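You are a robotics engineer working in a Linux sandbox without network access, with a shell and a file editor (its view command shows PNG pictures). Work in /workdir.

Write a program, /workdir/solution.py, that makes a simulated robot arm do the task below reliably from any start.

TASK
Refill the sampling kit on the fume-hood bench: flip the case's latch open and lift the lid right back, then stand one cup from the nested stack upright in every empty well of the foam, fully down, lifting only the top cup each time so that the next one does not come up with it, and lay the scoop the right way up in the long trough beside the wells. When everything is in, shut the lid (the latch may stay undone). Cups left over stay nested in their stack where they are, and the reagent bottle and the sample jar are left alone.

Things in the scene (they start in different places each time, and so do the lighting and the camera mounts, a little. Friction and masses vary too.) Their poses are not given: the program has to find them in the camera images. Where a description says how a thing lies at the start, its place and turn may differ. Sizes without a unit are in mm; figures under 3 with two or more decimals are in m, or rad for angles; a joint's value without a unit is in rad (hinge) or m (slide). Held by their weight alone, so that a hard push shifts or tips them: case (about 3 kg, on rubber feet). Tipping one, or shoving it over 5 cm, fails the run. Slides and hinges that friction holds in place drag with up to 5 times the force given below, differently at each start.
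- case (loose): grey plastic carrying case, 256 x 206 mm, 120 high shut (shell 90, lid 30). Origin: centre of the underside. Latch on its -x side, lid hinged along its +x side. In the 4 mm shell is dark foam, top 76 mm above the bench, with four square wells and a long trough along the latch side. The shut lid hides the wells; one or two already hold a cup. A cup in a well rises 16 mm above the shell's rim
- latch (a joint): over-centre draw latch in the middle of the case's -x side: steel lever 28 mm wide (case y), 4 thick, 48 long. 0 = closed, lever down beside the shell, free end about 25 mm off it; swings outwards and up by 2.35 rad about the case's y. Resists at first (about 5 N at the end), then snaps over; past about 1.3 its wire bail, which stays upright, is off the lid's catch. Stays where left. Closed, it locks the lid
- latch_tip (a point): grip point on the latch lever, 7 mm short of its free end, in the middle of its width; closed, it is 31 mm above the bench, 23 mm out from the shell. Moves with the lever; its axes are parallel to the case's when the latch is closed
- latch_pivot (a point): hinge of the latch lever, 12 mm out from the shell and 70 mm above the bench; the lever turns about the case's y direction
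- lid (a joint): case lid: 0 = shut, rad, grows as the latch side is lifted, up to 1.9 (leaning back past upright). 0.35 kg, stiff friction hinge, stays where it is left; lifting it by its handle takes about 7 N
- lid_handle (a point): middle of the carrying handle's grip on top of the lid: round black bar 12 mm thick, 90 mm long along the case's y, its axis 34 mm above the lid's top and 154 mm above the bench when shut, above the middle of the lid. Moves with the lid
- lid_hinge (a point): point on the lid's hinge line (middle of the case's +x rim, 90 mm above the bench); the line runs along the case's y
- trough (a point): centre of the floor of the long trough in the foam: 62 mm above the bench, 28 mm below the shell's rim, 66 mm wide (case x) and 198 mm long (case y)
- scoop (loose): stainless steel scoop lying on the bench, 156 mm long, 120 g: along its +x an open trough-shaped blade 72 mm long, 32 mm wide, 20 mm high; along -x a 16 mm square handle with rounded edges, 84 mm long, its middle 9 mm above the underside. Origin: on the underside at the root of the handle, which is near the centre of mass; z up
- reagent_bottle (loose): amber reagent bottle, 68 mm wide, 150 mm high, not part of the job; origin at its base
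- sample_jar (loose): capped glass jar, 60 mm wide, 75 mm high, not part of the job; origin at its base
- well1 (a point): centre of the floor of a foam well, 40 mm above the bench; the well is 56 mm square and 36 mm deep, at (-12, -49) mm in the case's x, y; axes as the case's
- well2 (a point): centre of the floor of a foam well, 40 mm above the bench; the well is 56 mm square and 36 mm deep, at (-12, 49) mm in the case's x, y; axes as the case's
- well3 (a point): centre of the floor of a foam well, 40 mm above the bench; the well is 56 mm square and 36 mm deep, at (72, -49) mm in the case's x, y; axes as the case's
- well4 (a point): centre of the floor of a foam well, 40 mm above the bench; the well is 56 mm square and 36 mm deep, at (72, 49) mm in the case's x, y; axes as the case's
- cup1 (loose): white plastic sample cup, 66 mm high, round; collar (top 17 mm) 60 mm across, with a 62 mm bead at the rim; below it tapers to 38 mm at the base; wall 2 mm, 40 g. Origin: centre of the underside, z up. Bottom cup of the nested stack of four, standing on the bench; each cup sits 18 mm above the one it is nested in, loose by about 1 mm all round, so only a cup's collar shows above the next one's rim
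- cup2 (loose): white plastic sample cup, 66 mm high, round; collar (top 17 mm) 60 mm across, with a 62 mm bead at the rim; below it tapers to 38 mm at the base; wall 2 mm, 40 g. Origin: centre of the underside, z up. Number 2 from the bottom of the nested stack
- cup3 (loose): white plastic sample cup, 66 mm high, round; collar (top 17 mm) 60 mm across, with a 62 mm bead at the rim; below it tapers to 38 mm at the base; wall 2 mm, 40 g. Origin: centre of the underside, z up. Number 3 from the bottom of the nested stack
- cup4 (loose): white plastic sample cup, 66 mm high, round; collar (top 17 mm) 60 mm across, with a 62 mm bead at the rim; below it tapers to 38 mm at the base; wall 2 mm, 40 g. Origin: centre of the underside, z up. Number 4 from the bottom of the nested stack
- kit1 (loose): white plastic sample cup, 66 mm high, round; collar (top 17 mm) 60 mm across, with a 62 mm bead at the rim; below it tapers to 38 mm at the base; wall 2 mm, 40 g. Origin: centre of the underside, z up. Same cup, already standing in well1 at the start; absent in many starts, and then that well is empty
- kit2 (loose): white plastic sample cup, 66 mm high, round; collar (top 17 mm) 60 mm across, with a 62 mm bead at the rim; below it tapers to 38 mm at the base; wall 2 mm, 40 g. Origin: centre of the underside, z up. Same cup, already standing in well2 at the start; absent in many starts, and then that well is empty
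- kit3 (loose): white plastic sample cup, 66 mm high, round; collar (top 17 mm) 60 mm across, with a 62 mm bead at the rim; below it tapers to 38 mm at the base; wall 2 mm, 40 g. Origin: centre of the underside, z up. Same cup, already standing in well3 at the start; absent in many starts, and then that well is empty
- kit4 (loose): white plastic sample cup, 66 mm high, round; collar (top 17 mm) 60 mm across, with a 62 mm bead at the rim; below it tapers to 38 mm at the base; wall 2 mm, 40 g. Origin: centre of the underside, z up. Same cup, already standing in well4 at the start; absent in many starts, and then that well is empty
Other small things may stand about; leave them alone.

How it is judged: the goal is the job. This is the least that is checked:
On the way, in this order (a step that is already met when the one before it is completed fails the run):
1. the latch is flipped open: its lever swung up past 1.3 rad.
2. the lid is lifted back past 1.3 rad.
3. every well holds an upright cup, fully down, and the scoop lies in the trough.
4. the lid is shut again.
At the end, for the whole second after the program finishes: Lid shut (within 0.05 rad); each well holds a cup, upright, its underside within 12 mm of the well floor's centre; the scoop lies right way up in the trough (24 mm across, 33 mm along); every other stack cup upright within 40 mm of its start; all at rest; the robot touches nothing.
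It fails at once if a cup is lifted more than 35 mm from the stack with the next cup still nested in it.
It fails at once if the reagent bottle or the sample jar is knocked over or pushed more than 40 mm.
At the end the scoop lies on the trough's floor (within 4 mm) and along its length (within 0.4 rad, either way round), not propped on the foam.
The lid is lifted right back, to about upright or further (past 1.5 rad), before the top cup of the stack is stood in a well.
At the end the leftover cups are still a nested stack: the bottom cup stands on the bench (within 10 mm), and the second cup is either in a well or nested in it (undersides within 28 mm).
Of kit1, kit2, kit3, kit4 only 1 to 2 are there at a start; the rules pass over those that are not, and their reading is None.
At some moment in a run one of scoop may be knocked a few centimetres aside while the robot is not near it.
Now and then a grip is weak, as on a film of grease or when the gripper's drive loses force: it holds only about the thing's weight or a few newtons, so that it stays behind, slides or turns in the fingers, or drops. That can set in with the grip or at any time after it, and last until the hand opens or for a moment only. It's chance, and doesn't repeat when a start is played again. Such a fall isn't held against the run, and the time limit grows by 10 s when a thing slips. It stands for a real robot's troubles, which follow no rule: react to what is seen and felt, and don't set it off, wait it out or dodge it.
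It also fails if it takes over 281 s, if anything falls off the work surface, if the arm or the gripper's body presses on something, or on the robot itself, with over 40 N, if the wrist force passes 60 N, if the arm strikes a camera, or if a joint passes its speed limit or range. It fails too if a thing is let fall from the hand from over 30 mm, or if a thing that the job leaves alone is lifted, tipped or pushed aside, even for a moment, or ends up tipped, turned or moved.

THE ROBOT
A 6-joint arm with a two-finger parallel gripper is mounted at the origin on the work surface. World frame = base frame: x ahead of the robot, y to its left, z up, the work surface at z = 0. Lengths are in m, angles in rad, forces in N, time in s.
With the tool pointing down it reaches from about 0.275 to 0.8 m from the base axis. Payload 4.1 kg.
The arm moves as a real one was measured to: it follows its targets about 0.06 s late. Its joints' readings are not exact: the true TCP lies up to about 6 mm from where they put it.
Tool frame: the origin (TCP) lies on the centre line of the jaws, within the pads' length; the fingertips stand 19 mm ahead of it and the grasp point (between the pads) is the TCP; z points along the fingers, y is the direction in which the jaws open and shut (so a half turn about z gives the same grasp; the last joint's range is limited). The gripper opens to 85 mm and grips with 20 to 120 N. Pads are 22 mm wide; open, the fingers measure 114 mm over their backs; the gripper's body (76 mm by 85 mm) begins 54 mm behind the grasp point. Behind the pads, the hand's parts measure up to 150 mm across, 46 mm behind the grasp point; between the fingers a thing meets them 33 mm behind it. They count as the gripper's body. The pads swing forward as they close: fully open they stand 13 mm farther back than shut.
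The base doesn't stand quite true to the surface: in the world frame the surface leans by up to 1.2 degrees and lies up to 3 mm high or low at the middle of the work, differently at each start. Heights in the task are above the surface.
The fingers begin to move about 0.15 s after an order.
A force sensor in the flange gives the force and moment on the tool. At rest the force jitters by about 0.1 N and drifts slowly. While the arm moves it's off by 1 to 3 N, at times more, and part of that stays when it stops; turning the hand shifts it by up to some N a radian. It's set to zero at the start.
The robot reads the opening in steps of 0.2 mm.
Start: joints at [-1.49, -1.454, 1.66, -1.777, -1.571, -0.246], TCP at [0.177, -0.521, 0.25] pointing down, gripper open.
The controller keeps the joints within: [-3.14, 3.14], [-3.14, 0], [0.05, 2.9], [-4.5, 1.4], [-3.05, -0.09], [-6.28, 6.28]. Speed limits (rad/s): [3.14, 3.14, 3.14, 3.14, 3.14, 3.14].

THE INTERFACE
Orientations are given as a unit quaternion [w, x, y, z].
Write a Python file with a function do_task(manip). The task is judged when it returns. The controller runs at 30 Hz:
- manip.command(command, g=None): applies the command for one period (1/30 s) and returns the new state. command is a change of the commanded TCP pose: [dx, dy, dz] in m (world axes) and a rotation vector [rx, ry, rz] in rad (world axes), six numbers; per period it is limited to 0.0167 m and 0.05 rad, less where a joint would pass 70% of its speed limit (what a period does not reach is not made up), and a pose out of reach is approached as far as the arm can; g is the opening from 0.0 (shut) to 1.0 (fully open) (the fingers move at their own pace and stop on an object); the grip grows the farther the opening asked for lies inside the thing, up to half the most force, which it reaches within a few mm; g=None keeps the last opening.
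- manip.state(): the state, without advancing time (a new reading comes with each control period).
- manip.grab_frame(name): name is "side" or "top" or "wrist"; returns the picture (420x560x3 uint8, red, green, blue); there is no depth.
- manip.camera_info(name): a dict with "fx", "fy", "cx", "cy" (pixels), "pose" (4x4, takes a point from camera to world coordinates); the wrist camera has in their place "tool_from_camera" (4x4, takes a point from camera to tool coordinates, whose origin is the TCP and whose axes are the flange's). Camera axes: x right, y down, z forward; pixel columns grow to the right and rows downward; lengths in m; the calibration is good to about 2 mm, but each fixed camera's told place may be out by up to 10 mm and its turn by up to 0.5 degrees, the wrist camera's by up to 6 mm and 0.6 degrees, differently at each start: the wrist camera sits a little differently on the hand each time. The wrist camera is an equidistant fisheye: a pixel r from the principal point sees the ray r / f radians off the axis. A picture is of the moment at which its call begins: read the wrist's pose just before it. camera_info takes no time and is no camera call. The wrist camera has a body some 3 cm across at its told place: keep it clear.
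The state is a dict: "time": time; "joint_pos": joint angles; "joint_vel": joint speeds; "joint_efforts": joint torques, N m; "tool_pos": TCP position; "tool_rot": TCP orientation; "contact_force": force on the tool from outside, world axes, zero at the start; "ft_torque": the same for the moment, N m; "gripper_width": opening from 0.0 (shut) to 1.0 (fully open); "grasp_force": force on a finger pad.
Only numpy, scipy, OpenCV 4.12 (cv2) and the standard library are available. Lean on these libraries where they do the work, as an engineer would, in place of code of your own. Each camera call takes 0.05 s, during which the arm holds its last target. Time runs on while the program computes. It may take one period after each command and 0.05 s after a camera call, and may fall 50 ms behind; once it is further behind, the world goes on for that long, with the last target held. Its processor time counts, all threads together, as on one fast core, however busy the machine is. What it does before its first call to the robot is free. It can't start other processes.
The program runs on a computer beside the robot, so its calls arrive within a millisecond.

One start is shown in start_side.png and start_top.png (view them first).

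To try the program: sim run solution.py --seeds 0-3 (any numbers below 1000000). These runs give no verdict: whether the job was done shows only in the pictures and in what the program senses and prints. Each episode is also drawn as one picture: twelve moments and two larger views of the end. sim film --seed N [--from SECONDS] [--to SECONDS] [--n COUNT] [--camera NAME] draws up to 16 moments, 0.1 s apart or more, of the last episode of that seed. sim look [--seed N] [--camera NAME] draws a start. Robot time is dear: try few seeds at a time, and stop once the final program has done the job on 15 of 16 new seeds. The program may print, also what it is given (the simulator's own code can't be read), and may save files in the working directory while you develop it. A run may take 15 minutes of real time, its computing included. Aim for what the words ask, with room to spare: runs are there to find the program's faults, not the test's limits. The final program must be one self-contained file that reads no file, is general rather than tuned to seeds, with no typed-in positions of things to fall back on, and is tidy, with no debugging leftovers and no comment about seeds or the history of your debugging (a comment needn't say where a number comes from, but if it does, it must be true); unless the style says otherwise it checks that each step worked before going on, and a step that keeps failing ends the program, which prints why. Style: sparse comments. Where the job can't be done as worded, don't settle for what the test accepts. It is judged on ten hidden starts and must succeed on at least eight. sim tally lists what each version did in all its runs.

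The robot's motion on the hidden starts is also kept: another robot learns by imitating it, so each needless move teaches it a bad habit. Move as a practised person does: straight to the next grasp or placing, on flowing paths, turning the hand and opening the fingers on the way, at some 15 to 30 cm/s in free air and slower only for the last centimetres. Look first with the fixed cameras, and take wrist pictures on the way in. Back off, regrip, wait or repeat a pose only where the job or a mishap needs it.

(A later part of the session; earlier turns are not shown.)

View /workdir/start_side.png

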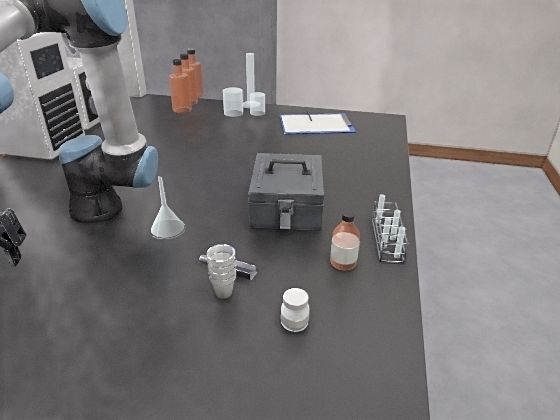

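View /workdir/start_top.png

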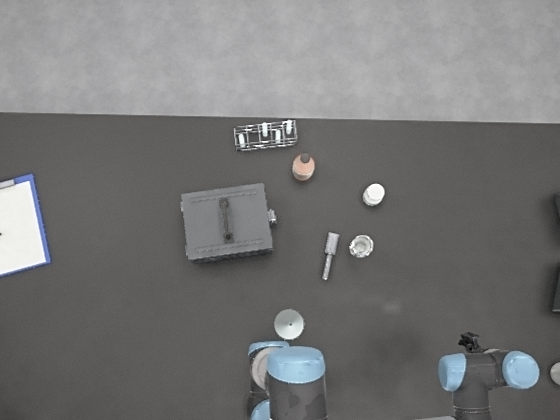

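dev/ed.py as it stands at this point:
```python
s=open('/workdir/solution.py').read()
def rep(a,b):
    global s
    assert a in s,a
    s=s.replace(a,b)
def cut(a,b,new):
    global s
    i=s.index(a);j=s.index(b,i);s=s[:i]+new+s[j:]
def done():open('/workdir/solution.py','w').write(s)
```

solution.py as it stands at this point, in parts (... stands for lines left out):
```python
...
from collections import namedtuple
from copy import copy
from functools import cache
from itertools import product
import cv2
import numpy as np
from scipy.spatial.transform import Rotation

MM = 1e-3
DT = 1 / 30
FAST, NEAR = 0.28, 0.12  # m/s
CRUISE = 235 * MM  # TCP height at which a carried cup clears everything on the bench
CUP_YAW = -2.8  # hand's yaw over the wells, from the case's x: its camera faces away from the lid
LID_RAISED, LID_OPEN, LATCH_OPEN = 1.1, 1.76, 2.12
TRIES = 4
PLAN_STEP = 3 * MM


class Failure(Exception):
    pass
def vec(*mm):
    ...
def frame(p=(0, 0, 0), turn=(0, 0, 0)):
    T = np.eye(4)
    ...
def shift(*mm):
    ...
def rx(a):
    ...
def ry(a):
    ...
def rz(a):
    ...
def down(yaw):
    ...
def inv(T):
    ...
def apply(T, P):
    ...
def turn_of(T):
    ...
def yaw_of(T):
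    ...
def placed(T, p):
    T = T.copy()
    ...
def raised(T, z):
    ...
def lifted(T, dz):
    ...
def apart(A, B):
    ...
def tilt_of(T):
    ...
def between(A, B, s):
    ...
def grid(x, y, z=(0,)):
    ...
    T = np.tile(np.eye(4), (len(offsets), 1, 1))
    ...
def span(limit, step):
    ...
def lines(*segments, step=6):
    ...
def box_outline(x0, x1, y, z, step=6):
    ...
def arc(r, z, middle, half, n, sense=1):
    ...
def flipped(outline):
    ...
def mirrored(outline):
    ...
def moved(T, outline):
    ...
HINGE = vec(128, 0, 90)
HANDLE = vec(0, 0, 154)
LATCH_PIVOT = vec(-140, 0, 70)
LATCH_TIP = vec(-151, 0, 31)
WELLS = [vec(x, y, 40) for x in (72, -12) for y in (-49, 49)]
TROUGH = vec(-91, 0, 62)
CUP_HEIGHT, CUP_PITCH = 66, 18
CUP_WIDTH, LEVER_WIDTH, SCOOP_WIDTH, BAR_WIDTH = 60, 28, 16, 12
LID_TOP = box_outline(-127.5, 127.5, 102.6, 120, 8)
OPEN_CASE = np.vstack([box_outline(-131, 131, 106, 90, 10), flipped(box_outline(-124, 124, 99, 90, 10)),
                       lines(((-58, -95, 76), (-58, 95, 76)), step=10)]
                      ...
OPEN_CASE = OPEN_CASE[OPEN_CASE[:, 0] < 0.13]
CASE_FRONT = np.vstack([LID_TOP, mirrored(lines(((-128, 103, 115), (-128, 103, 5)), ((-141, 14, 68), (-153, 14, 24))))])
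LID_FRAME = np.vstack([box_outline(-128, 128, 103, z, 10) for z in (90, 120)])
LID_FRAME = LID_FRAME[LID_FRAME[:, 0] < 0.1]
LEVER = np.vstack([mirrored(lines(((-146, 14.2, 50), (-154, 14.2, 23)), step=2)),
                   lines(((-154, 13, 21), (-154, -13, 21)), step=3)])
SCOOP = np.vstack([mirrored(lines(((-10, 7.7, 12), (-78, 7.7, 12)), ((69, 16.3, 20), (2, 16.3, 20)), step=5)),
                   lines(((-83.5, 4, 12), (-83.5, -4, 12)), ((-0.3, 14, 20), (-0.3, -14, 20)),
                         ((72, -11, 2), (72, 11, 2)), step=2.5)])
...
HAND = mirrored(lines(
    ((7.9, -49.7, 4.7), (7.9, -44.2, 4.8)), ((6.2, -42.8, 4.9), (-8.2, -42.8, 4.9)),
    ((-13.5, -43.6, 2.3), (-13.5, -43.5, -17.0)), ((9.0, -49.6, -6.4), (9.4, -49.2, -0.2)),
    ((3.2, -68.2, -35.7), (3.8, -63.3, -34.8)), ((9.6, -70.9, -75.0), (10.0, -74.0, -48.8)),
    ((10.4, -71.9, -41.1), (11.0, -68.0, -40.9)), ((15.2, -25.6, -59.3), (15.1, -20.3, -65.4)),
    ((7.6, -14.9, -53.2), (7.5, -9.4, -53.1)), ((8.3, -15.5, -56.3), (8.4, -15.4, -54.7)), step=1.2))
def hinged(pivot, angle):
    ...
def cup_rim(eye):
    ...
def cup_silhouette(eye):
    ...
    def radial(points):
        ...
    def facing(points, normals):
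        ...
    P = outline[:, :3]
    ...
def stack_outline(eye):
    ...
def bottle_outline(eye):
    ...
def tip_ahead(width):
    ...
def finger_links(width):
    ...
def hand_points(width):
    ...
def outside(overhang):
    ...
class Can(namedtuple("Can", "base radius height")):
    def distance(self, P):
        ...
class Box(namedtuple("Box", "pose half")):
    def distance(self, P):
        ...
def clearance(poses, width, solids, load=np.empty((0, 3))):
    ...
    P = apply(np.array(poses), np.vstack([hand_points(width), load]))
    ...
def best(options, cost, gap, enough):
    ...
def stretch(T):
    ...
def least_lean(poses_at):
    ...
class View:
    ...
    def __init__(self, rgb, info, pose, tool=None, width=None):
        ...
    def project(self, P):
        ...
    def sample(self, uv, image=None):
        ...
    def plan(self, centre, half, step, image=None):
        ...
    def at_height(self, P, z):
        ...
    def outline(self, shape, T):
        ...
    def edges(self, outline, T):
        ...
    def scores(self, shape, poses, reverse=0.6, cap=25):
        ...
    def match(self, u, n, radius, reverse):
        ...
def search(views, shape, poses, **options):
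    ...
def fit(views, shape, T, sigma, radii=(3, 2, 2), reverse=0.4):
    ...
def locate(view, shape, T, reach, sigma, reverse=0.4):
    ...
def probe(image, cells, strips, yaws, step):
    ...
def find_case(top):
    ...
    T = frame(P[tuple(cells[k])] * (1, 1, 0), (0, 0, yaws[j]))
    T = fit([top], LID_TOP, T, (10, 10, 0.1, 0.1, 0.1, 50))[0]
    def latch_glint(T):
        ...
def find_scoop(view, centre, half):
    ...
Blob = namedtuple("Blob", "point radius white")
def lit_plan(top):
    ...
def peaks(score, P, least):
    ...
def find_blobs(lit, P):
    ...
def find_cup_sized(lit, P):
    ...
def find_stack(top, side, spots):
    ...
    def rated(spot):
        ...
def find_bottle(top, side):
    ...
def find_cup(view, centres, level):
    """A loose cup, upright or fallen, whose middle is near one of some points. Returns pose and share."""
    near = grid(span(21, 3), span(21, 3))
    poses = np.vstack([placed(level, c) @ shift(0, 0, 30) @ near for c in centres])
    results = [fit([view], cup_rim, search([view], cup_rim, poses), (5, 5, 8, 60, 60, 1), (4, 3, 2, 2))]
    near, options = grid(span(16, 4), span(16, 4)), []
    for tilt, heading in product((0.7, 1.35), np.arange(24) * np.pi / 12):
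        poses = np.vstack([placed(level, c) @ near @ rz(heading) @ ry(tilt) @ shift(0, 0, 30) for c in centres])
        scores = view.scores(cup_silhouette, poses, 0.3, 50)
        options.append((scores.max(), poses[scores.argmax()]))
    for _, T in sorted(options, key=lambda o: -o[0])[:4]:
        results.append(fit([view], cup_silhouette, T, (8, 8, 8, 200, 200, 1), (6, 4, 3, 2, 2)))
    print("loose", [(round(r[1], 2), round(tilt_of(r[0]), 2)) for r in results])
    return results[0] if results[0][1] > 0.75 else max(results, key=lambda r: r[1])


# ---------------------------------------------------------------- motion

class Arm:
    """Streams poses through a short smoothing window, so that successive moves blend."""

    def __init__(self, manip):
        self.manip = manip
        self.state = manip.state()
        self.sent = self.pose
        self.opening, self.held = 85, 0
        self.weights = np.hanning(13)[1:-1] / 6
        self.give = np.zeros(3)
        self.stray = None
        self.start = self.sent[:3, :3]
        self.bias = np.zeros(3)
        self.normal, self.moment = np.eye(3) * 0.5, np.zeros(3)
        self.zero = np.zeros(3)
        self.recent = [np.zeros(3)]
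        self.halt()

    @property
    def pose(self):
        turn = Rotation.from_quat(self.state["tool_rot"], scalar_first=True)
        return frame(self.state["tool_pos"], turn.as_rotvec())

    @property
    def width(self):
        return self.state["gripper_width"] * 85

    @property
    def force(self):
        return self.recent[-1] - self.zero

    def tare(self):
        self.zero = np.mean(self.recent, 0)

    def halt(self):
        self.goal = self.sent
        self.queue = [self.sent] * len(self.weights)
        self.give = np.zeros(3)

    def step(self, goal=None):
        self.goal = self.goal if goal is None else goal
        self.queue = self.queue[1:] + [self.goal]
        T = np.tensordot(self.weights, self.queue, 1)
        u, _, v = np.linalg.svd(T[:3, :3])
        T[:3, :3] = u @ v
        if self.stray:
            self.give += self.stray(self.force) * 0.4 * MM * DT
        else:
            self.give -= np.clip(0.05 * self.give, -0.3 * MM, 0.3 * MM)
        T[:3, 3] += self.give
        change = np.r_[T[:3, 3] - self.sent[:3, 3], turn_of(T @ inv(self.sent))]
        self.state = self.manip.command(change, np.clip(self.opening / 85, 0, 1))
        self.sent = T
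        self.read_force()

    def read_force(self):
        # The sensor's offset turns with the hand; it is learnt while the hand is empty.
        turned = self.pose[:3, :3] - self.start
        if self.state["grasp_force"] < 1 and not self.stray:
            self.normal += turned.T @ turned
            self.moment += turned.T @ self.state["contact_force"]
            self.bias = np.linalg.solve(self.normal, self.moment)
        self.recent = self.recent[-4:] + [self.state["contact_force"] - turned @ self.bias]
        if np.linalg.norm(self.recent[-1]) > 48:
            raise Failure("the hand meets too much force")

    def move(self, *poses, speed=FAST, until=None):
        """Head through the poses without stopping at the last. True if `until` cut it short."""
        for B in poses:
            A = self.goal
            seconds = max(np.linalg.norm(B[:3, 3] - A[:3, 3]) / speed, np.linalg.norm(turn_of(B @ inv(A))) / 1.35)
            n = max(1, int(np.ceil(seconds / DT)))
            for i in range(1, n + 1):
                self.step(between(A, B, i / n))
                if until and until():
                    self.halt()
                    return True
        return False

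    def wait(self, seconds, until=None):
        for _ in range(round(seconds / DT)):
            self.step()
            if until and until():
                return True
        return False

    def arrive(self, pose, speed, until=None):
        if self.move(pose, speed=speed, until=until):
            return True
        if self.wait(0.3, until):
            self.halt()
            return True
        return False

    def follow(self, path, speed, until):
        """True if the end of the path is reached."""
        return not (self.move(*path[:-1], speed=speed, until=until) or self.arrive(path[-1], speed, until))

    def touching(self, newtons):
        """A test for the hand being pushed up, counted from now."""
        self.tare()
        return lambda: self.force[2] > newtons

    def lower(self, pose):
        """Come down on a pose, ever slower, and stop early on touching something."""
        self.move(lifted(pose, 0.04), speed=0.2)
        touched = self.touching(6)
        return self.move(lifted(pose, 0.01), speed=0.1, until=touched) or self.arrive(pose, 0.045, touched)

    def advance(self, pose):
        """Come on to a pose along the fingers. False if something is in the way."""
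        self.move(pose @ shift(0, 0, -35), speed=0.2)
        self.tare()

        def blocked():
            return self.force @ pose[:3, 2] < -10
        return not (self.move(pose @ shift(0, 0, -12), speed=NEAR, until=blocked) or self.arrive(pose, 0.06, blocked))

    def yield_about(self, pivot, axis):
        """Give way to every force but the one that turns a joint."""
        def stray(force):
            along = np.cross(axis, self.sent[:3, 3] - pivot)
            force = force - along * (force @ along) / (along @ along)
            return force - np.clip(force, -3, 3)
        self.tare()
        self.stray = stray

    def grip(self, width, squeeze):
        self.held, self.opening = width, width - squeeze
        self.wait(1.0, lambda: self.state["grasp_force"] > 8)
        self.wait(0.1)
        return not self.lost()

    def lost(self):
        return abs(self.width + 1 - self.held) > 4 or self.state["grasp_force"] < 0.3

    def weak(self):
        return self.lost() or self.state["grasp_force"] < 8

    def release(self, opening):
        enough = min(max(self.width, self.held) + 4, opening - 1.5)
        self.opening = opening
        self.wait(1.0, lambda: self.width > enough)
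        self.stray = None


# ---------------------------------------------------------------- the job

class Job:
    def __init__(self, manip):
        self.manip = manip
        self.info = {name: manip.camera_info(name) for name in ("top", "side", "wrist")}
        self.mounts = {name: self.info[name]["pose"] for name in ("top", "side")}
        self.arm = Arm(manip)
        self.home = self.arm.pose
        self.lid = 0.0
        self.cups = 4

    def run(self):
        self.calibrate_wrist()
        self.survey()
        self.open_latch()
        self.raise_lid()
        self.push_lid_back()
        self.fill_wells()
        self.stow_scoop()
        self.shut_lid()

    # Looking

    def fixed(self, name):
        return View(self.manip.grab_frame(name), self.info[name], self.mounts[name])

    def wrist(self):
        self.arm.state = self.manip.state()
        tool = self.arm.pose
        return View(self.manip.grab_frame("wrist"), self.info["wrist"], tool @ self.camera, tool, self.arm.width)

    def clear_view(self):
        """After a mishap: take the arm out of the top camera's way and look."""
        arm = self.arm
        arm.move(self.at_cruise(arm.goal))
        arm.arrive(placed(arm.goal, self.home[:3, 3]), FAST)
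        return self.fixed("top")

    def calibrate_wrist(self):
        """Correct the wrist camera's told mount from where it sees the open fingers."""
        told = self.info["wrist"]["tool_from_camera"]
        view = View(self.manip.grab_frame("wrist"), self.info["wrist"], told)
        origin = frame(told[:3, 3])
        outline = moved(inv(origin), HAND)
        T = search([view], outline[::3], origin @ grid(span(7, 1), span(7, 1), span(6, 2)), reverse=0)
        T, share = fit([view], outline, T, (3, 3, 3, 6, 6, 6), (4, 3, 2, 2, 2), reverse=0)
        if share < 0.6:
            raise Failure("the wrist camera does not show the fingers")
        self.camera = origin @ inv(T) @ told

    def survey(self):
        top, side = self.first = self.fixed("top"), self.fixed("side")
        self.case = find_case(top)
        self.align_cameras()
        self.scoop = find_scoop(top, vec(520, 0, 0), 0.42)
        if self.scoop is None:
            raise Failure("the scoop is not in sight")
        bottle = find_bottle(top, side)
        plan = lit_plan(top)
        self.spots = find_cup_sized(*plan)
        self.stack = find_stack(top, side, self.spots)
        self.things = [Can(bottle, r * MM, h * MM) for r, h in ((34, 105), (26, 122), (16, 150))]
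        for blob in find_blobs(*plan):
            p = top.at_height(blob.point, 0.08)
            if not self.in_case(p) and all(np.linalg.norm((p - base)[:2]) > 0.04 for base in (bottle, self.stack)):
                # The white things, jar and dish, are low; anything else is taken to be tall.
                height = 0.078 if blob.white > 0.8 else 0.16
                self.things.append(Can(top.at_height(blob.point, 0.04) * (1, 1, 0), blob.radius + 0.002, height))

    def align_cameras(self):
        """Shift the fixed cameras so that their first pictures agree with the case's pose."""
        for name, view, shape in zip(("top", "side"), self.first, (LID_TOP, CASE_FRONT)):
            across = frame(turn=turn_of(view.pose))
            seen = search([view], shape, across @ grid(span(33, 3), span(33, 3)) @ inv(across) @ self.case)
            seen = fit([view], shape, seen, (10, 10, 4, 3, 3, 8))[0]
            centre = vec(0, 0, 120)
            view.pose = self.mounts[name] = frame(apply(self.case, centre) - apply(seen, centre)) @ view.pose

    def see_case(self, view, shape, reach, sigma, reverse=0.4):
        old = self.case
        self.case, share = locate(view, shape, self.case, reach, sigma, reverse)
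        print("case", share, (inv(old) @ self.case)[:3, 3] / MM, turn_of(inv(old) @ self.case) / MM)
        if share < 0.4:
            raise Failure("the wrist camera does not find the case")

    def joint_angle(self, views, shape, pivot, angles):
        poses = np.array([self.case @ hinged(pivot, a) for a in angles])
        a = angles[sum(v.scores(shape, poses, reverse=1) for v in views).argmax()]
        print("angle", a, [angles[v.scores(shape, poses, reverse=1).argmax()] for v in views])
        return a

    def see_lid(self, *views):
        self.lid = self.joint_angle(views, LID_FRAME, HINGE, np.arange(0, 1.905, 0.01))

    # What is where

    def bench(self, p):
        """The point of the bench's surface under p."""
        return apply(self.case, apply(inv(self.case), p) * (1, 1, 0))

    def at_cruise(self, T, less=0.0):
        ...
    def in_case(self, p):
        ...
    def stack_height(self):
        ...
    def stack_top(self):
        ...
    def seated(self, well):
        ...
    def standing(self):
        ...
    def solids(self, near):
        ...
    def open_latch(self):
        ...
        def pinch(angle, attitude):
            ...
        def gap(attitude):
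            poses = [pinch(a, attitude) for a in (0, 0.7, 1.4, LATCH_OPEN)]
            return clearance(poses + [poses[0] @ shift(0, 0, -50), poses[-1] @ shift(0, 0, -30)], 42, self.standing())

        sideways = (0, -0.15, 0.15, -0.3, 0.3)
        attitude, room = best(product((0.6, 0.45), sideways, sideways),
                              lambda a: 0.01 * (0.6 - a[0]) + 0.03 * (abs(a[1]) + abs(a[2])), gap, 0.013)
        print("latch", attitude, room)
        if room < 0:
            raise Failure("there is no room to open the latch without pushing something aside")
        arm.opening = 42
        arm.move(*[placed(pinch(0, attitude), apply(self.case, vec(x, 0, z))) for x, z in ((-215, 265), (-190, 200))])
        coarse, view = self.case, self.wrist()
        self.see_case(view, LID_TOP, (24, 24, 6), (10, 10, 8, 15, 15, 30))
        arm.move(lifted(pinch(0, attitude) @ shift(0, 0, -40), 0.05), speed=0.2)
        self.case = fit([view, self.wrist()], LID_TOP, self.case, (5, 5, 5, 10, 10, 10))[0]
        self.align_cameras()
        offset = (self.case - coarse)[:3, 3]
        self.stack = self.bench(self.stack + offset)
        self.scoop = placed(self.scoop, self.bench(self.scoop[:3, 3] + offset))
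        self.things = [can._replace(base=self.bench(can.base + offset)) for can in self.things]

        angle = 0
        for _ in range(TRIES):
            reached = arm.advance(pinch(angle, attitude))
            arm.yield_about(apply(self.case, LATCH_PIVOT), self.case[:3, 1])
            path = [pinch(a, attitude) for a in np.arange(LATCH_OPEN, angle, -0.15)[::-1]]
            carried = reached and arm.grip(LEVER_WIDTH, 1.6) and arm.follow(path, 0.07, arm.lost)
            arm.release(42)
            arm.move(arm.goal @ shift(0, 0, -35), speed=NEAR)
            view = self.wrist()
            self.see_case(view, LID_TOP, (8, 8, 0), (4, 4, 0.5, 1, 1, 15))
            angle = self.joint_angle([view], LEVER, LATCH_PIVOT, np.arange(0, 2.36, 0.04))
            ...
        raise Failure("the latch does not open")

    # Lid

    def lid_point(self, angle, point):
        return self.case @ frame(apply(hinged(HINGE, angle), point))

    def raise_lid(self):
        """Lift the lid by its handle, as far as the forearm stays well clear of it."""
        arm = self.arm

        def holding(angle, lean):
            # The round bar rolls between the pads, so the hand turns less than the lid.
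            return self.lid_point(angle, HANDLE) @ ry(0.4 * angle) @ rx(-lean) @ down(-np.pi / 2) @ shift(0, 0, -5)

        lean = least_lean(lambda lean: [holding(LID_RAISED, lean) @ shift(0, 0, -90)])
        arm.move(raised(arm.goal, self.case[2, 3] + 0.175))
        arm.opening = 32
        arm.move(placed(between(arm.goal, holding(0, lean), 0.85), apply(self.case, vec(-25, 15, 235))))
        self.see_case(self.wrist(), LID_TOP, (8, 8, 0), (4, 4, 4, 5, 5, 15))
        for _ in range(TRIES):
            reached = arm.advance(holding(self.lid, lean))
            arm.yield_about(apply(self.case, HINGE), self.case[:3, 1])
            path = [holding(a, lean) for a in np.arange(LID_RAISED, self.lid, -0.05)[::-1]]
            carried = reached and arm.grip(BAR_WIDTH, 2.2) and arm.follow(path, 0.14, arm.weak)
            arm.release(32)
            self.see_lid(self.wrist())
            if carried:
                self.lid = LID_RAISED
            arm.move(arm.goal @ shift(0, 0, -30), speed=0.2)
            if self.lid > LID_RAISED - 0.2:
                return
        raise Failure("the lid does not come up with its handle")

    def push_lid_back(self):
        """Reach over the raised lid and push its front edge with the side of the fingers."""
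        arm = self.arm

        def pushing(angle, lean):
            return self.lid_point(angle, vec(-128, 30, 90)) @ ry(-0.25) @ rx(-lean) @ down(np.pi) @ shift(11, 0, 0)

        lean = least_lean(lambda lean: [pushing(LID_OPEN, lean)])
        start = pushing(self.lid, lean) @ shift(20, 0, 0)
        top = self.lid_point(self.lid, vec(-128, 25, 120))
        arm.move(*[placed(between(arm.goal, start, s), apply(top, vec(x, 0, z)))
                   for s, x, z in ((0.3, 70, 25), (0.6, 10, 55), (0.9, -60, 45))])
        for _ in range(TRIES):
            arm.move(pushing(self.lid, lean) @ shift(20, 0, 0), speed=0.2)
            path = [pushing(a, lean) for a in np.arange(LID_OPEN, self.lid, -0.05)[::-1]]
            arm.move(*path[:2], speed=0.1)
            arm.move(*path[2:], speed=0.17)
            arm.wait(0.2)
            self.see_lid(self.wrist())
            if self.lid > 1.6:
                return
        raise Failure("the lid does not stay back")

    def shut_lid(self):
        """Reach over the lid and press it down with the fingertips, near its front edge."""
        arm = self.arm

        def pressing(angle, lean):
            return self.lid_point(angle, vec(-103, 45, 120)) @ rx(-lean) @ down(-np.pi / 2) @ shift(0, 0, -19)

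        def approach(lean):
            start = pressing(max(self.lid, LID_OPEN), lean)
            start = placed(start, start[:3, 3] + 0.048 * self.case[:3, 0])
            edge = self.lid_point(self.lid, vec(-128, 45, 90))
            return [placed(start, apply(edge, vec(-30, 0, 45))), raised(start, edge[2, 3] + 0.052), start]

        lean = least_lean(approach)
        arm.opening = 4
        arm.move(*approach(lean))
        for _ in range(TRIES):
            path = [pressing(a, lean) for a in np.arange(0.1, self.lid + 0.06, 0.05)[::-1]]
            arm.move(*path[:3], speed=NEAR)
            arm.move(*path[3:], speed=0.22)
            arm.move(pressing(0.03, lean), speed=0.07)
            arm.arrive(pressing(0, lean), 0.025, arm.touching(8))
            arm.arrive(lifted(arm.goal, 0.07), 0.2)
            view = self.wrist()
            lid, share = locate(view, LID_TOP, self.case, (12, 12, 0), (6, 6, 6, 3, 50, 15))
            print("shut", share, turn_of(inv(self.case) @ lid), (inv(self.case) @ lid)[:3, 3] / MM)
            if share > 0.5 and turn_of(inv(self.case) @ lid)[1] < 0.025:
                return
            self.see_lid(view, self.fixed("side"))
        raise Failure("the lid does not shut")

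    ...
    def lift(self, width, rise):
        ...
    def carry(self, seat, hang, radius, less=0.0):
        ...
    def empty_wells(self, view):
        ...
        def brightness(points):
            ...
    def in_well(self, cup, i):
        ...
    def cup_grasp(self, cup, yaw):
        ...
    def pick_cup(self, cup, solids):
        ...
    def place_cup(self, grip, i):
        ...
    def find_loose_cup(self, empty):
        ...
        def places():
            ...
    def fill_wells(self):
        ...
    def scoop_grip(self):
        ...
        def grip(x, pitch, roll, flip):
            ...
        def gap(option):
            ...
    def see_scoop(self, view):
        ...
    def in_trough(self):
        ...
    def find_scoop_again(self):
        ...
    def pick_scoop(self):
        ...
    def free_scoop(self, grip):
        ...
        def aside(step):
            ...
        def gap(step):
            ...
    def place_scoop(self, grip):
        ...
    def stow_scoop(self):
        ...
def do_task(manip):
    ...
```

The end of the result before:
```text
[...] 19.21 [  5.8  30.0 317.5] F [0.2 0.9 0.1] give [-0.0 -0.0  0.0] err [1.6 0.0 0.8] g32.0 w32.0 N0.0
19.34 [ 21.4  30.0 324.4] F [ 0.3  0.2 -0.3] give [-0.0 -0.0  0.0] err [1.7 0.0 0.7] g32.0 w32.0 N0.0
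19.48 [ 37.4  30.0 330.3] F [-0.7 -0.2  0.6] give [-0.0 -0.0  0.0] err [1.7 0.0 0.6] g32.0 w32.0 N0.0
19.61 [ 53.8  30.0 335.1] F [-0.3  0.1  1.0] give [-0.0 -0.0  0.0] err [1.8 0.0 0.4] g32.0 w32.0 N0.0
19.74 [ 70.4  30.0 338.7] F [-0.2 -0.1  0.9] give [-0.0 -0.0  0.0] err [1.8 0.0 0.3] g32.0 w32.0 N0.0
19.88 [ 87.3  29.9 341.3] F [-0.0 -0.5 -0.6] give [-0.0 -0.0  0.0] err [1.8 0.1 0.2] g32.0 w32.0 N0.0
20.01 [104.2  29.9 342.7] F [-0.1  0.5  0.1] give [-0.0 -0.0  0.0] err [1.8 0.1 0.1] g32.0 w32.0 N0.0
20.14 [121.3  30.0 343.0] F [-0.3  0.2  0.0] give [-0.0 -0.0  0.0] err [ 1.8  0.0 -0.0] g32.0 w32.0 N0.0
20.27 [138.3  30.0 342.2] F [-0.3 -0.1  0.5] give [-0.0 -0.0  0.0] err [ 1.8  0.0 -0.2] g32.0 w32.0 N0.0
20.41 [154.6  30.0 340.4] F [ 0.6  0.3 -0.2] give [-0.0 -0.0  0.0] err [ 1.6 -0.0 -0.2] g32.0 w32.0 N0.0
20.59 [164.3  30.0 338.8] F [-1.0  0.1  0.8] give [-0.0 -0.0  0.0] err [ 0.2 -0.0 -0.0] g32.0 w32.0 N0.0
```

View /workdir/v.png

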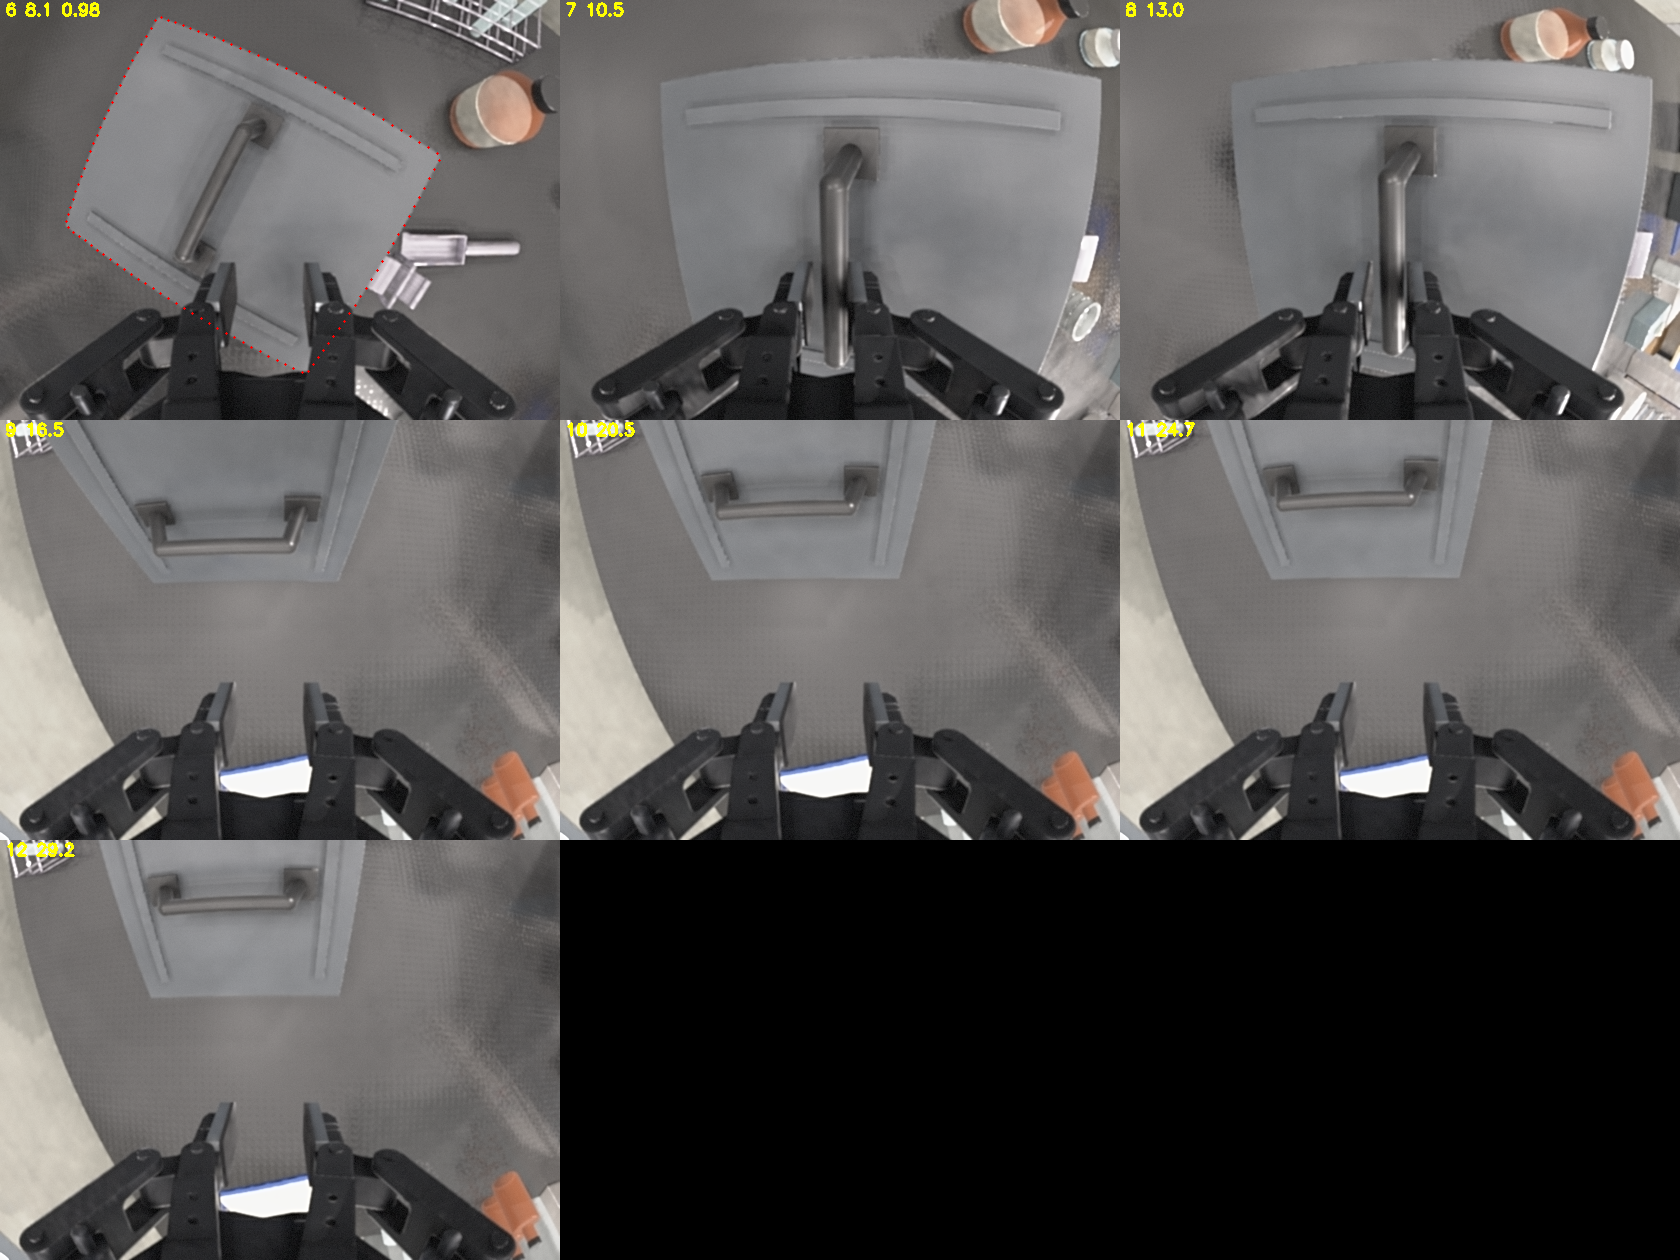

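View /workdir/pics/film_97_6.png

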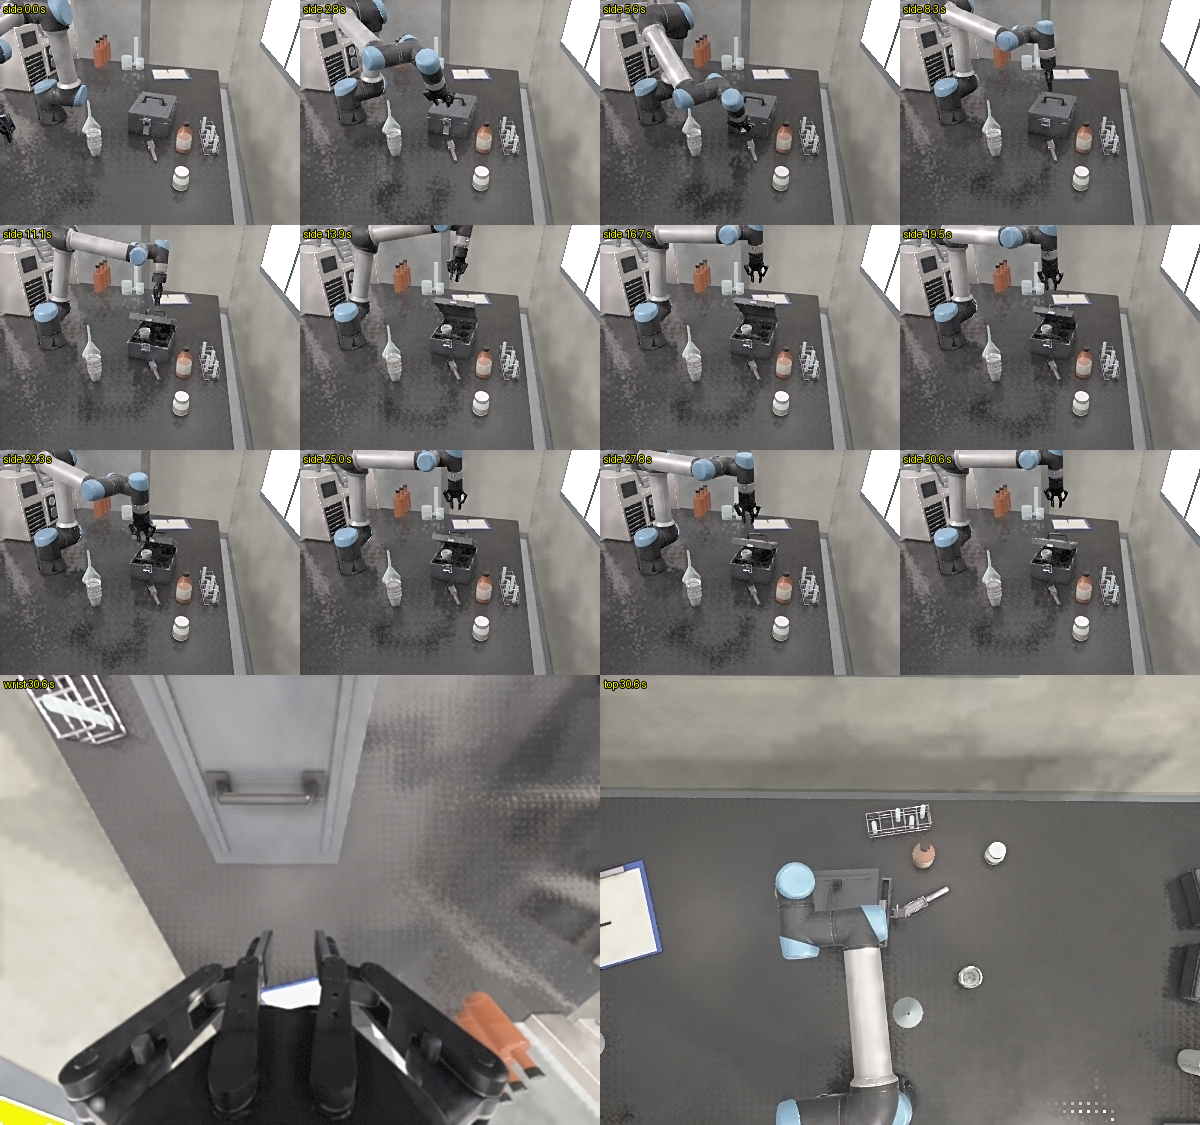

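```bash
cd /workdir/dev; cat common.py; cat > t20.py <<'E'
from common import *
import sys
sys.path.insert(0,'/workdir')
import solution as S
from solution import *
for k in (10,11):
    L=pickle.load(open(f'/workdir/data/r{k:03d}.pkl','rb'));V=L['vars'];C=V['case']
    for i,(n,s,im) in enumerate(L['f']):
        if s['time']<8:continue
        if n=='wrist':
            tool=frame(s['tool_pos'],Rotation.from_quat(s['tool_rot'],scalar_first=True).as_rotvec())
            v=View(im,L['wrist'],tool@V['camera'],tool,s['gripper_width']*85)
        else: v=View(im,L[n],V['mounts'][n])
        o=[(d,a) for d in range(-10,70,2) for a in np.arange(0,1.9,.02)]
        sc=v.scores(LID_TOP,np.array([C@shift(d,0,0)@hinged(HINGE,a) for d,a in o]),reverse=1)
        print(k,i,n,round(s['time'],1),o[sc.argmax()],sc.max())
E
python3 t20.py
```

```text
import pickle,numpy as np,cv2
np.set_printoptions(precision=4,suppress=True,linewidth=200)
def load(k): return pickle.load(open(f'/workdir/data/s{k:03d}.pkl','rb'))
def save(n,ims,c=3):
    ims=list(ims)
    while len(ims)%c: ims.append(ims[0]*0)
    cv2.imwrite('/workdir/'+n,np.vstack([np.hstack(ims[i:i+c]) for i in range(0,len(ims),c)])[...,::-1])
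def zoom(im,x,y,w,h,s,grid=0,gain=1):
    o=cv2.resize(im[y:y+h,x:x+w],None,fx=s,fy=s,interpolation=cv2.INTER_CUBIC)
    o=np.clip(o*float(gain),0,255).astype(np.uint8)
    if grid:
        for u in range((x//grid+1)*grid,x+w,grid):
            X=int((u-x+.5)*s);o[::4,X]=(255,255,0);cv2.putText(o,str(u),(X+2,12),0,.4,(255,0,0))
        for v in range((y//grid+1)*grid,y+h,grid):
            Y=int((v-y+.5)*s);o[Y,::4]=(255,255,0);cv2.putText(o,str(v),(2,Y-2),0,.4,(255,0,0))
    return o
def rlog(k):return pickle.load(open(f'/workdir/data/r{k:03d}.pkl','rb'))
def wview(L,i):
    import solution as S
    n,s,im=L['f'][i]
    if n!='wrist':return S.View(im,L[n],L['vars']['mounts'][n])
    T=S.frame(s['tool_pos'],S.Rotation.from_quat(s['tool_rot'],scalar_first=True).as_rotvec())
    v=S.View(im,L['wrist'],T@L['vars']['camera'],T,s['gripper_width']*85);v.tool=T;return v
import sys;sys.path.insert(0,'/workdir')
10 6 wrist 8.2 (0, np.float64(0.0)) 24.396382649739582
10 7 side 11.6 (16, np.float64(0.74)) 23.079459354795258
11 6 wrist 8.1 (0, np.float64(0.0)) 24.4360834757487
11 7 wrist 10.5 (2, np.float64(0.48)) 15.773615656672296
11 8 wrist 13.0 (42, np.float64(0.74)) 12.600543872730151
11 9 wrist 16.5 (-4, np.float64(0.74)) 14.586783669211648
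11 10 wrist 20.5 (44, np.float64(0.58)) 9.89188694309544
11 11 wrist 24.7 (56, np.float64(0.06)) 10.71457956798041
11 12 wrist 29.2 (48, np.float64(0.28)) 10.584332634420957
```

```bash
cd /workdir/dev; cat > t21.py <<'E'
from common import *
import sys,glob
from solution import *
np.set_printoptions(precision=1,floatmode='fixed')
for k in (map(int,sys.argv[1:]) if len(sys.argv)>1 else range(0,12)):
    L=rlog(k)
    if 'fit' not in L or 'vars' not in L:continue
    Cs=[(L['f'][f[0]][1]['time'],f[3]) for f in L['fit'] if L['f'][f[0]][0]=='wrist' and len(f[1]) in (len(LID_TOP),len(OPEN_CASE))]
    S=[e for e in L['s'] if e[0]['grasp_force']>15 and abs(e[0]['gripper_width']*85-10.5)<2 and e[0]['time']<25]
    if not S:continue
    t0=S[0][0]['time'];C=[c for t,c in Cs if t<t0][-1];after=[c for t,c in Cs if t>t0]
    Ci=inv(C);print('log',k,'shifts',[(Ci@c)[:3,3]*1e3 for c in after[:2]])
    out=[]
    for a in (.1,.3,.5,.7,.9,1.05):
        P=np.array([apply(Ci,e[0]['tool_pos'])-HINGE for e in S]);ang=np.arctan2(P[:,2]-.005,-P[:,0])-.4636
        m=abs(ang-a)<.06
        if not m.any():continue
        F=-np.mean([Ci[:3,:3]@e[3] for e,q in zip(S,m) if q],0);p=P[m].mean(0)
        out.append(f"{a}: Fx{F[0]:.0f} Fz{F[2]:.0f} T{(p[2]-.005)*F[0]-p[0]*F[2]:.2f}")
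    print('   ',' | '.join(out))
E
python3 t21.py
```

```text
log 0 shifts []
    0.1: Fx6 Fz10 T1.67 | 0.3: Fx10 Fz9 T1.90 | 0.5: Fx11 Fz7 T1.88 | 0.7: Fx14 Fz1 T1.91 | 0.9: Fx15 Fz-7 T1.85 | 1.05: Fx14 Fz-11 T1.92
log 1 shifts [array([3.6, 1.3, 0.4]), array([4.1, 0.7, 0.7])]
    0.1: Fx6 Fz11 T1.73 | 0.3: Fx12 Fz6 T1.73 | 0.5: Fx14 Fz2 T1.79 | 0.7: Fx15 Fz-4 T1.74 | 0.9: Fx14 Fz-9 T1.73 | 1.05: Fx11 Fz-10 T1.60
log 2 shifts [array([ 3.6, -1.8,  1.6])]
    0.1: Fx6 Fz11 T1.76 | 0.3: Fx12 Fz6 T1.77 | 0.5: Fx14 Fz3 T1.82 | 0.7: Fx15 Fz-4 T1.77 | 0.9: Fx14 Fz-9 T1.72 | 1.05: Fx11 Fz-10 T1.61
log 3 shifts [array([ 1.9, -1.3,  0.8])]
    0.1: Fx4 Fz12 T1.72 | 0.3: Fx11 Fz7 T1.80 | 0.5: Fx14 Fz1 T1.74 | 0.7: Fx14 Fz-4 T1.66 | 0.9: Fx14 Fz-8 T1.69 | 1.05: Fx11 Fz-9 T1.49
log 4 shifts [array([ 1.7, -1.3,  0.9])]
    0.1: Fx3 Fz10 T1.47 | 0.3: Fx11 Fz5 T1.54 | 0.5: Fx15 Fz-2 T1.56 | 0.7: Fx13 Fz-6 T1.44 | 0.9: Fx12 Fz-9 T1.40 | 1.05: Fx9 Fz-9 T1.25
log 5 shifts [array([ 0.3, -1.2, -0.0])]
    0.1: Fx5 Fz12 T1.79 | 0.3: Fx11 Fz7 T1.75 | 0.5: Fx14 Fz1 T1.79 | 0.7: Fx14 Fz-4 T1.67 | 0.9: Fx14 Fz-8 T1.71 | 1.05: Fx11 Fz-9 T1.51
log 6 shifts [array([ 1.7, -1.0,  0.6])]
    0.1: Fx5 Fz11 T1.73 | 0.3: Fx11 Fz7 T1.85 | 0.5: Fx15 Fz1 T1.82 | 0.7: Fx15 Fz-5 T1.68 | 0.9: Fx14 Fz-8 T1.74 | 1.05: Fx11 Fz-9 T1.52
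log 7 shifts [array([ 0.4, -1.3,  0.2])]
    0.1: Fx4 Fz11 T1.67 | 0.3: Fx10 Fz7 T1.74 | 0.5: Fx13 Fz1 T1.67 | 0.7: Fx14 Fz-5 T1.65 | 0.9: Fx13 Fz-8 T1.58 | 1.05: Fx10 Fz-9 T1.48
log 8 shifts [array([-0.1, -1.2, -0.5])]
    0.1: Fx5 Fz12 T1.74 | 0.3: Fx9 Fz8 T1.66 | 0.5: Fx13 Fz2 T1.73 | 0.7: Fx14 Fz-3 T1.70 | 0.9: Fx13 Fz-6 T1.70 | 1.05: Fx11 Fz-8 T1.54
log 9 shifts [array([ 1.6, -0.7, -0.6]), array([-0.1,  1.6,  0.6])]
    0.1: Fx4 Fz12 T1.78 | 0.3: Fx9 Fz8 T1.73 | 0.5: Fx6 Fz11 T1.58 | 0.7: Fx10 Fz6 T1.62 | 0.9: Fx11 Fz1 T1.59 | 1.05: Fx10 Fz-4 T1.40
log 10 shifts []
    0.1: Fx3 Fz12 T1.68 | 0.3: Fx8 Fz8 T1.66 | 0.5: Fx7 Fz9 T1.57 | 0.7: Fx9 Fz9 T1.64 | 0.9: Fx8 Fz8 T1.39 | 1.05: Fx5 Fz14 T0.78
log 11 shifts []
    0.1: Fx4 Fz12 T1.71 | 0.3: Fx8 Fz8 T1.67 | 0.5: Fx9 Fz9 T1.71 | 0.7: Fx10 Fz5 T1.61 | 0.9: Fx10 Fz3 T1.54 | 1.05: Fx12 Fz-3 T1.65
```

```bash
cd /workdir/dev; cat > e.py <<'E'
from ed import *
rep("LID_RAISED, LID_OPEN, LATCH_OPEN = 1.1, 1.76, 2.12","LID_RAISED, LID_OPEN, LATCH_OPEN = 0.46, 1.76, 2.12")
cut('    def see_lid(','    # What is where','''    def see_lid(self, shape, most):
        self.lid = self.joint_angle(self.wrist(), shape, HINGE, np.arange(0, most, 0.01))

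''')
cut('    def joint_angle(','    def see_lid(','''    def joint_angle(self, view, shape, pivot, angles):
        poses = np.array([self.case @ hinged(pivot, a) for a in angles])
        print("angle", angles[view.scores(shape, poses, reverse=1).argmax()])
        return angles[view.scores(shape, poses, reverse=1).argmax()]

''')
rep("self.joint_angle([view], LEVER","self.joint_angle(view, LEVER")
cut('    def raise_lid(','    def shut_lid','''    def raise_lid(self):
        """Lift the lid ajar by its handle. Further up, the pull on the handle would drag the case along."""
        arm = self.arm

        def holding(angle, lean):
            # The round bar rolls between the pads, so the hand need not turn with the lid.
            return self.lid_point(angle, HANDLE) @ rx(-lean) @ down(-np.pi / 2) @ shift(0, 0, -5)

        lean = least_lean(lambda lean: [holding(LID_RAISED, lean) @ shift(0, 0, -70)])
        arm.move(raised(arm.goal, self.case[2, 3] + 0.175))
        arm.opening = 32
        arm.move(placed(between(arm.goal, holding(0, lean), 0.85), apply(self.case, vec(-25, 15, 235))))
        self.see_case(self.wrist(), LID_TOP, (8, 8, 0), (4, 4, 4, 5, 5, 15))
        for _ in range(TRIES):
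            reached = arm.advance(holding(self.lid, lean))
            arm.yield_about(apply(self.case, HINGE), self.case[:3, 1])
            path = [holding(a, lean) for a in np.arange(LID_RAISED, self.lid, -0.05)[::-1]]
            if reached and arm.grip(BAR_WIDTH, 2.2):
                arm.follow(path, NEAR, arm.weak)
            arm.release(32)
            self.see_lid(LID_TOP, LID_RAISED + 0.1)
            arm.move(arm.goal @ shift(0, 0, -35), speed=0.2)
            if self.lid > LID_RAISED - 0.08:
                return
        raise Failure("the lid does not come up with its handle")

    def push_lid_back(self):
        """Put the fingers under the lid's front edge and swing it back with their sides."""
        arm = self.arm

        def pushing(angle, lean):
            # The fingers draw out a little as they go, so that their friction lifts rather than shoves.
            tilt, depth = (np.interp(angle, (LID_RAISED, LID_OPEN), ends) for ends in ((0.7, 0.25), (8, 0)))
            edge = self.lid_point(angle, vec(-128, 42, 90))
            return edge @ ry(-tilt) @ rx(-lean) @ down(np.pi) @ shift(11, 0, depth)

        def jammed():
            return np.linalg.norm(arm.force) > 25

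        lean = least_lean(lambda lean: [pushing(LID_OPEN, lean)])
        for _ in range(TRIES):
            start = pushing(self.lid, lean)
            top = self.lid_point(self.lid, vec(-128, 25, 120))
            arm.move(placed(between(arm.goal, start, 0.6), apply(top, vec(-5, 0, 55))), start @ shift(28, 0, -50))
            arm.tare()
            path = [pushing(a, lean) for a in np.arange(LID_OPEN, self.lid, -0.05)[::-1]]
            if not (arm.move(start @ shift(22, 0, 0), speed=0.17, until=jammed)
                    or arm.move(*path[:2], speed=0.09, until=jammed) or arm.move(*path[2:], speed=0.2, until=jammed)):
                arm.wait(0.2)
            self.see_lid(LID_FRAME, 1.9)
            if self.lid > 1.6:
                return
            arm.move(arm.goal @ shift(15, 0, -50), speed=NEAR)
        raise Failure("the lid does not stay back")

''')
rep('self.see_lid(view, self.fixed("side"))','self.see_lid(LID_TOP, 1.9)')
rep('''            view = self.wrist()
            lid, share = locate(view, LID_TOP''','''            lid, share = locate(self.wrist(), LID_TOP''')
done()
E
python3 e.py; cat > t22.py <<'E'
from common import *
from solution import *
import solution as S
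np.set_printoptions(precision=1,floatmode='fixed')
L=rlog(11);C=L['vars']['case']
class M:
    def __init__(s,T):s.T=T;s.t=0;s.log=[]
    def state(s):return dict(tool_pos=s.T[:3,3],tool_rot=Rotation.from_matrix(s.T[:3,:3]).as_quat(scalar_first=True),gripper_width=32/85,grasp_force=0,contact_force=np.zeros(3))
    def camera_info(s,n):return L[n]
    def command(s,c,g):s.T=placed(frame(turn=c[3:])@s.T,s.T[:3,3]+c[:3]);s.log.append(s.T);return s.state()
for lid in (.38,.46):
    m=M(C@frame(apply(hinged(HINGE,lid),HANDLE))@down(-np.pi/2)@shift(0,0,-5));j=Job(m);j.case=C;j.lid=lid;j.arm.opening=32
    j.see_lid=lambda *a:setattr(j,'lid',1.76)
    j.arm.move(j.arm.goal@shift(0,0,-35),speed=.2);j.push_lid_back()
    H=C@hinged(HINGE,lid)
    for i,T in enumerate(m.log[:75:3]):
        P=apply(T,hand_points(32))
        print(lid,i*3,apply(inv(C),T[:3,3])*1e3,[round(b.distance(P).min()*1e3) for b in (Box(H@shift(0,0,105),vec(128,103,15)),Box(H@shift(0,0,154),vec(6,50,6)),Box(H@shift(-134,0,105),vec(8,16,10)),Box(C@shift(-158,0,92),vec(30,21,33)))],round(apply(inv(C),P)[:,2].min()*1e3))
    print(len(m.log)/30)
E
python3 t22.py
```

```text
0.38 0 [ 32.9   0.0 202.0] [13, 8, 85, 145] 184
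0.38 3 [ 32.9  -0.0 204.6] [15, 8, 87, 146] 186
0.38 6 [ 32.8   0.0 214.7] [25, 9, 90, 151] 196
0.38 9 [ 30.1   0.5 229.0] [37, 12, 93, 156] 210
0.38 12 [ 19.8   2.4 238.7] [41, 17, 89, 153] 219
0.38 15 [  3.2   5.4 243.6] [38, 22, 74, 144] 223
0.38 18 [-14.6   8.7 247.7] [35, 33, 59, 135] 226
0.38 21 [-32.4  12.0 251.7] [31, 47, 47, 127] 229
0.38 24 [-50.2  15.2 255.7] [28, 63, 37, 121] 232
0.38 27 [-68.0  18.5 259.8] [26, 81, 33, 118] 236
0.38 30 [-85.7  21.7 263.4] [27, 98, 33, 118] 239
0.38 33 [-101.9   25.0  262.5] [29, 113, 32, 115] 238
0.38 36 [-115.3   28.2  253.2] [23, 123, 22, 107] 229
0.38 39 [-127.2   31.4  239.4] [19, 131, 8, 94] 215
0.38 42 [-139.1   34.6  225.1] [16, 141, 5, 80] 202
0.38 45 [-150.8   37.7  210.9] [24, 153, 10, 65] 188
0.38 48 [-159.0   40.4  197.1] [28, 163, 17, 51] 175
0.38 51 [-156.8   41.8  184.5] [28, 162, 23, 38] 163
0.38 54 [-146.2   42.0  172.9] [25, 154, 23, 27] 152
0.38 57 [-134.9   42.0  164.1] [22, 144, 13, 18] 143
0.38 60 [-126.3   42.0  163.0] [16, 136, 5, 18] 142
0.38 63 [-119.9   42.0  168.2] [8, 129, -1, 25] 147
0.38 66 [-114.2   42.0  174.6] [1, 122, -3, 33] 153
0.38 69 [-109.4   42.0  181.3] [-6, 116, -5, 42] 160
0.38 72 [-104.9   42.0  189.7] [-12, 110, -5, 51] 169
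4.233333333333333
0.46 0 [ 41.7   0.0 209.2] [11, 8, 80, 156] 191
0.46 3 [ 41.7   0.0 211.9] [14, 8, 81, 157] 193
0.46 6 [ 41.7   0.0 222.0] [23, 8, 85, 162] 204
0.46 9 [ 39.0   0.5 236.5] [34, 12, 88, 168] 218
0.46 12 [ 28.8   2.4 247.0] [38, 17, 82, 166] 228
0.46 15 [ 12.4   5.4 253.2] [36, 24, 70, 157] 232
0.46 18 [ -5.2   8.7 258.6] [32, 36, 56, 149] 237
0.46 21 [-22.7  12.0 264.0] [29, 50, 43, 143] 241
0.46 24 [-40.3  15.2 269.3] [26, 67, 34, 138] 246
0.46 27 [-57.9  18.5 274.7] [23, 85, 30, 136] 251
0.46 30 [-75.4  21.7 279.7] [25, 102, 31, 136] 255
0.46 33 [-91.5  25.0 279.8] [29, 117, 30, 134] 255
0.46 36 [-105.2   28.2  271.1] [23, 127, 20, 125] 247
0.46 39 [-117.5   31.4  257.5] [19, 133, 8, 112] 234
0.46 42 [-129.7   34.6  243.4] [17, 143, 4, 98] 220
0.46 45 [-141.9   37.7  229.4] [24, 154, 10, 84] 207
0.46 48 [-150.4   40.4  215.7] [28, 163, 18, 70] 194
0.46 51 [-148.5   41.8  203.2] [28, 162, 24, 57] 182
0.46 54 [-137.9   42.0  191.6] [25, 152, 24, 45] 170
0.46 57 [-126.6   42.0  182.8] [22, 142, 14, 37] 162
0.46 60 [-118.2   42.0  181.8] [16, 134, 6, 38] 161
0.46 63 [-112.2   42.0  187.0] [9, 127, 0, 45] 166
0.46 66 [-106.6   42.0  193.5] [1, 121, -2, 53] 172
0.46 69 [-101.3   42.0  200.0] [-7, 115, -4, 61] 179
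0.46 72 [-96.7  42.0 206.8] [-11, 110, -5, 70] 186
4.166666666666667
```

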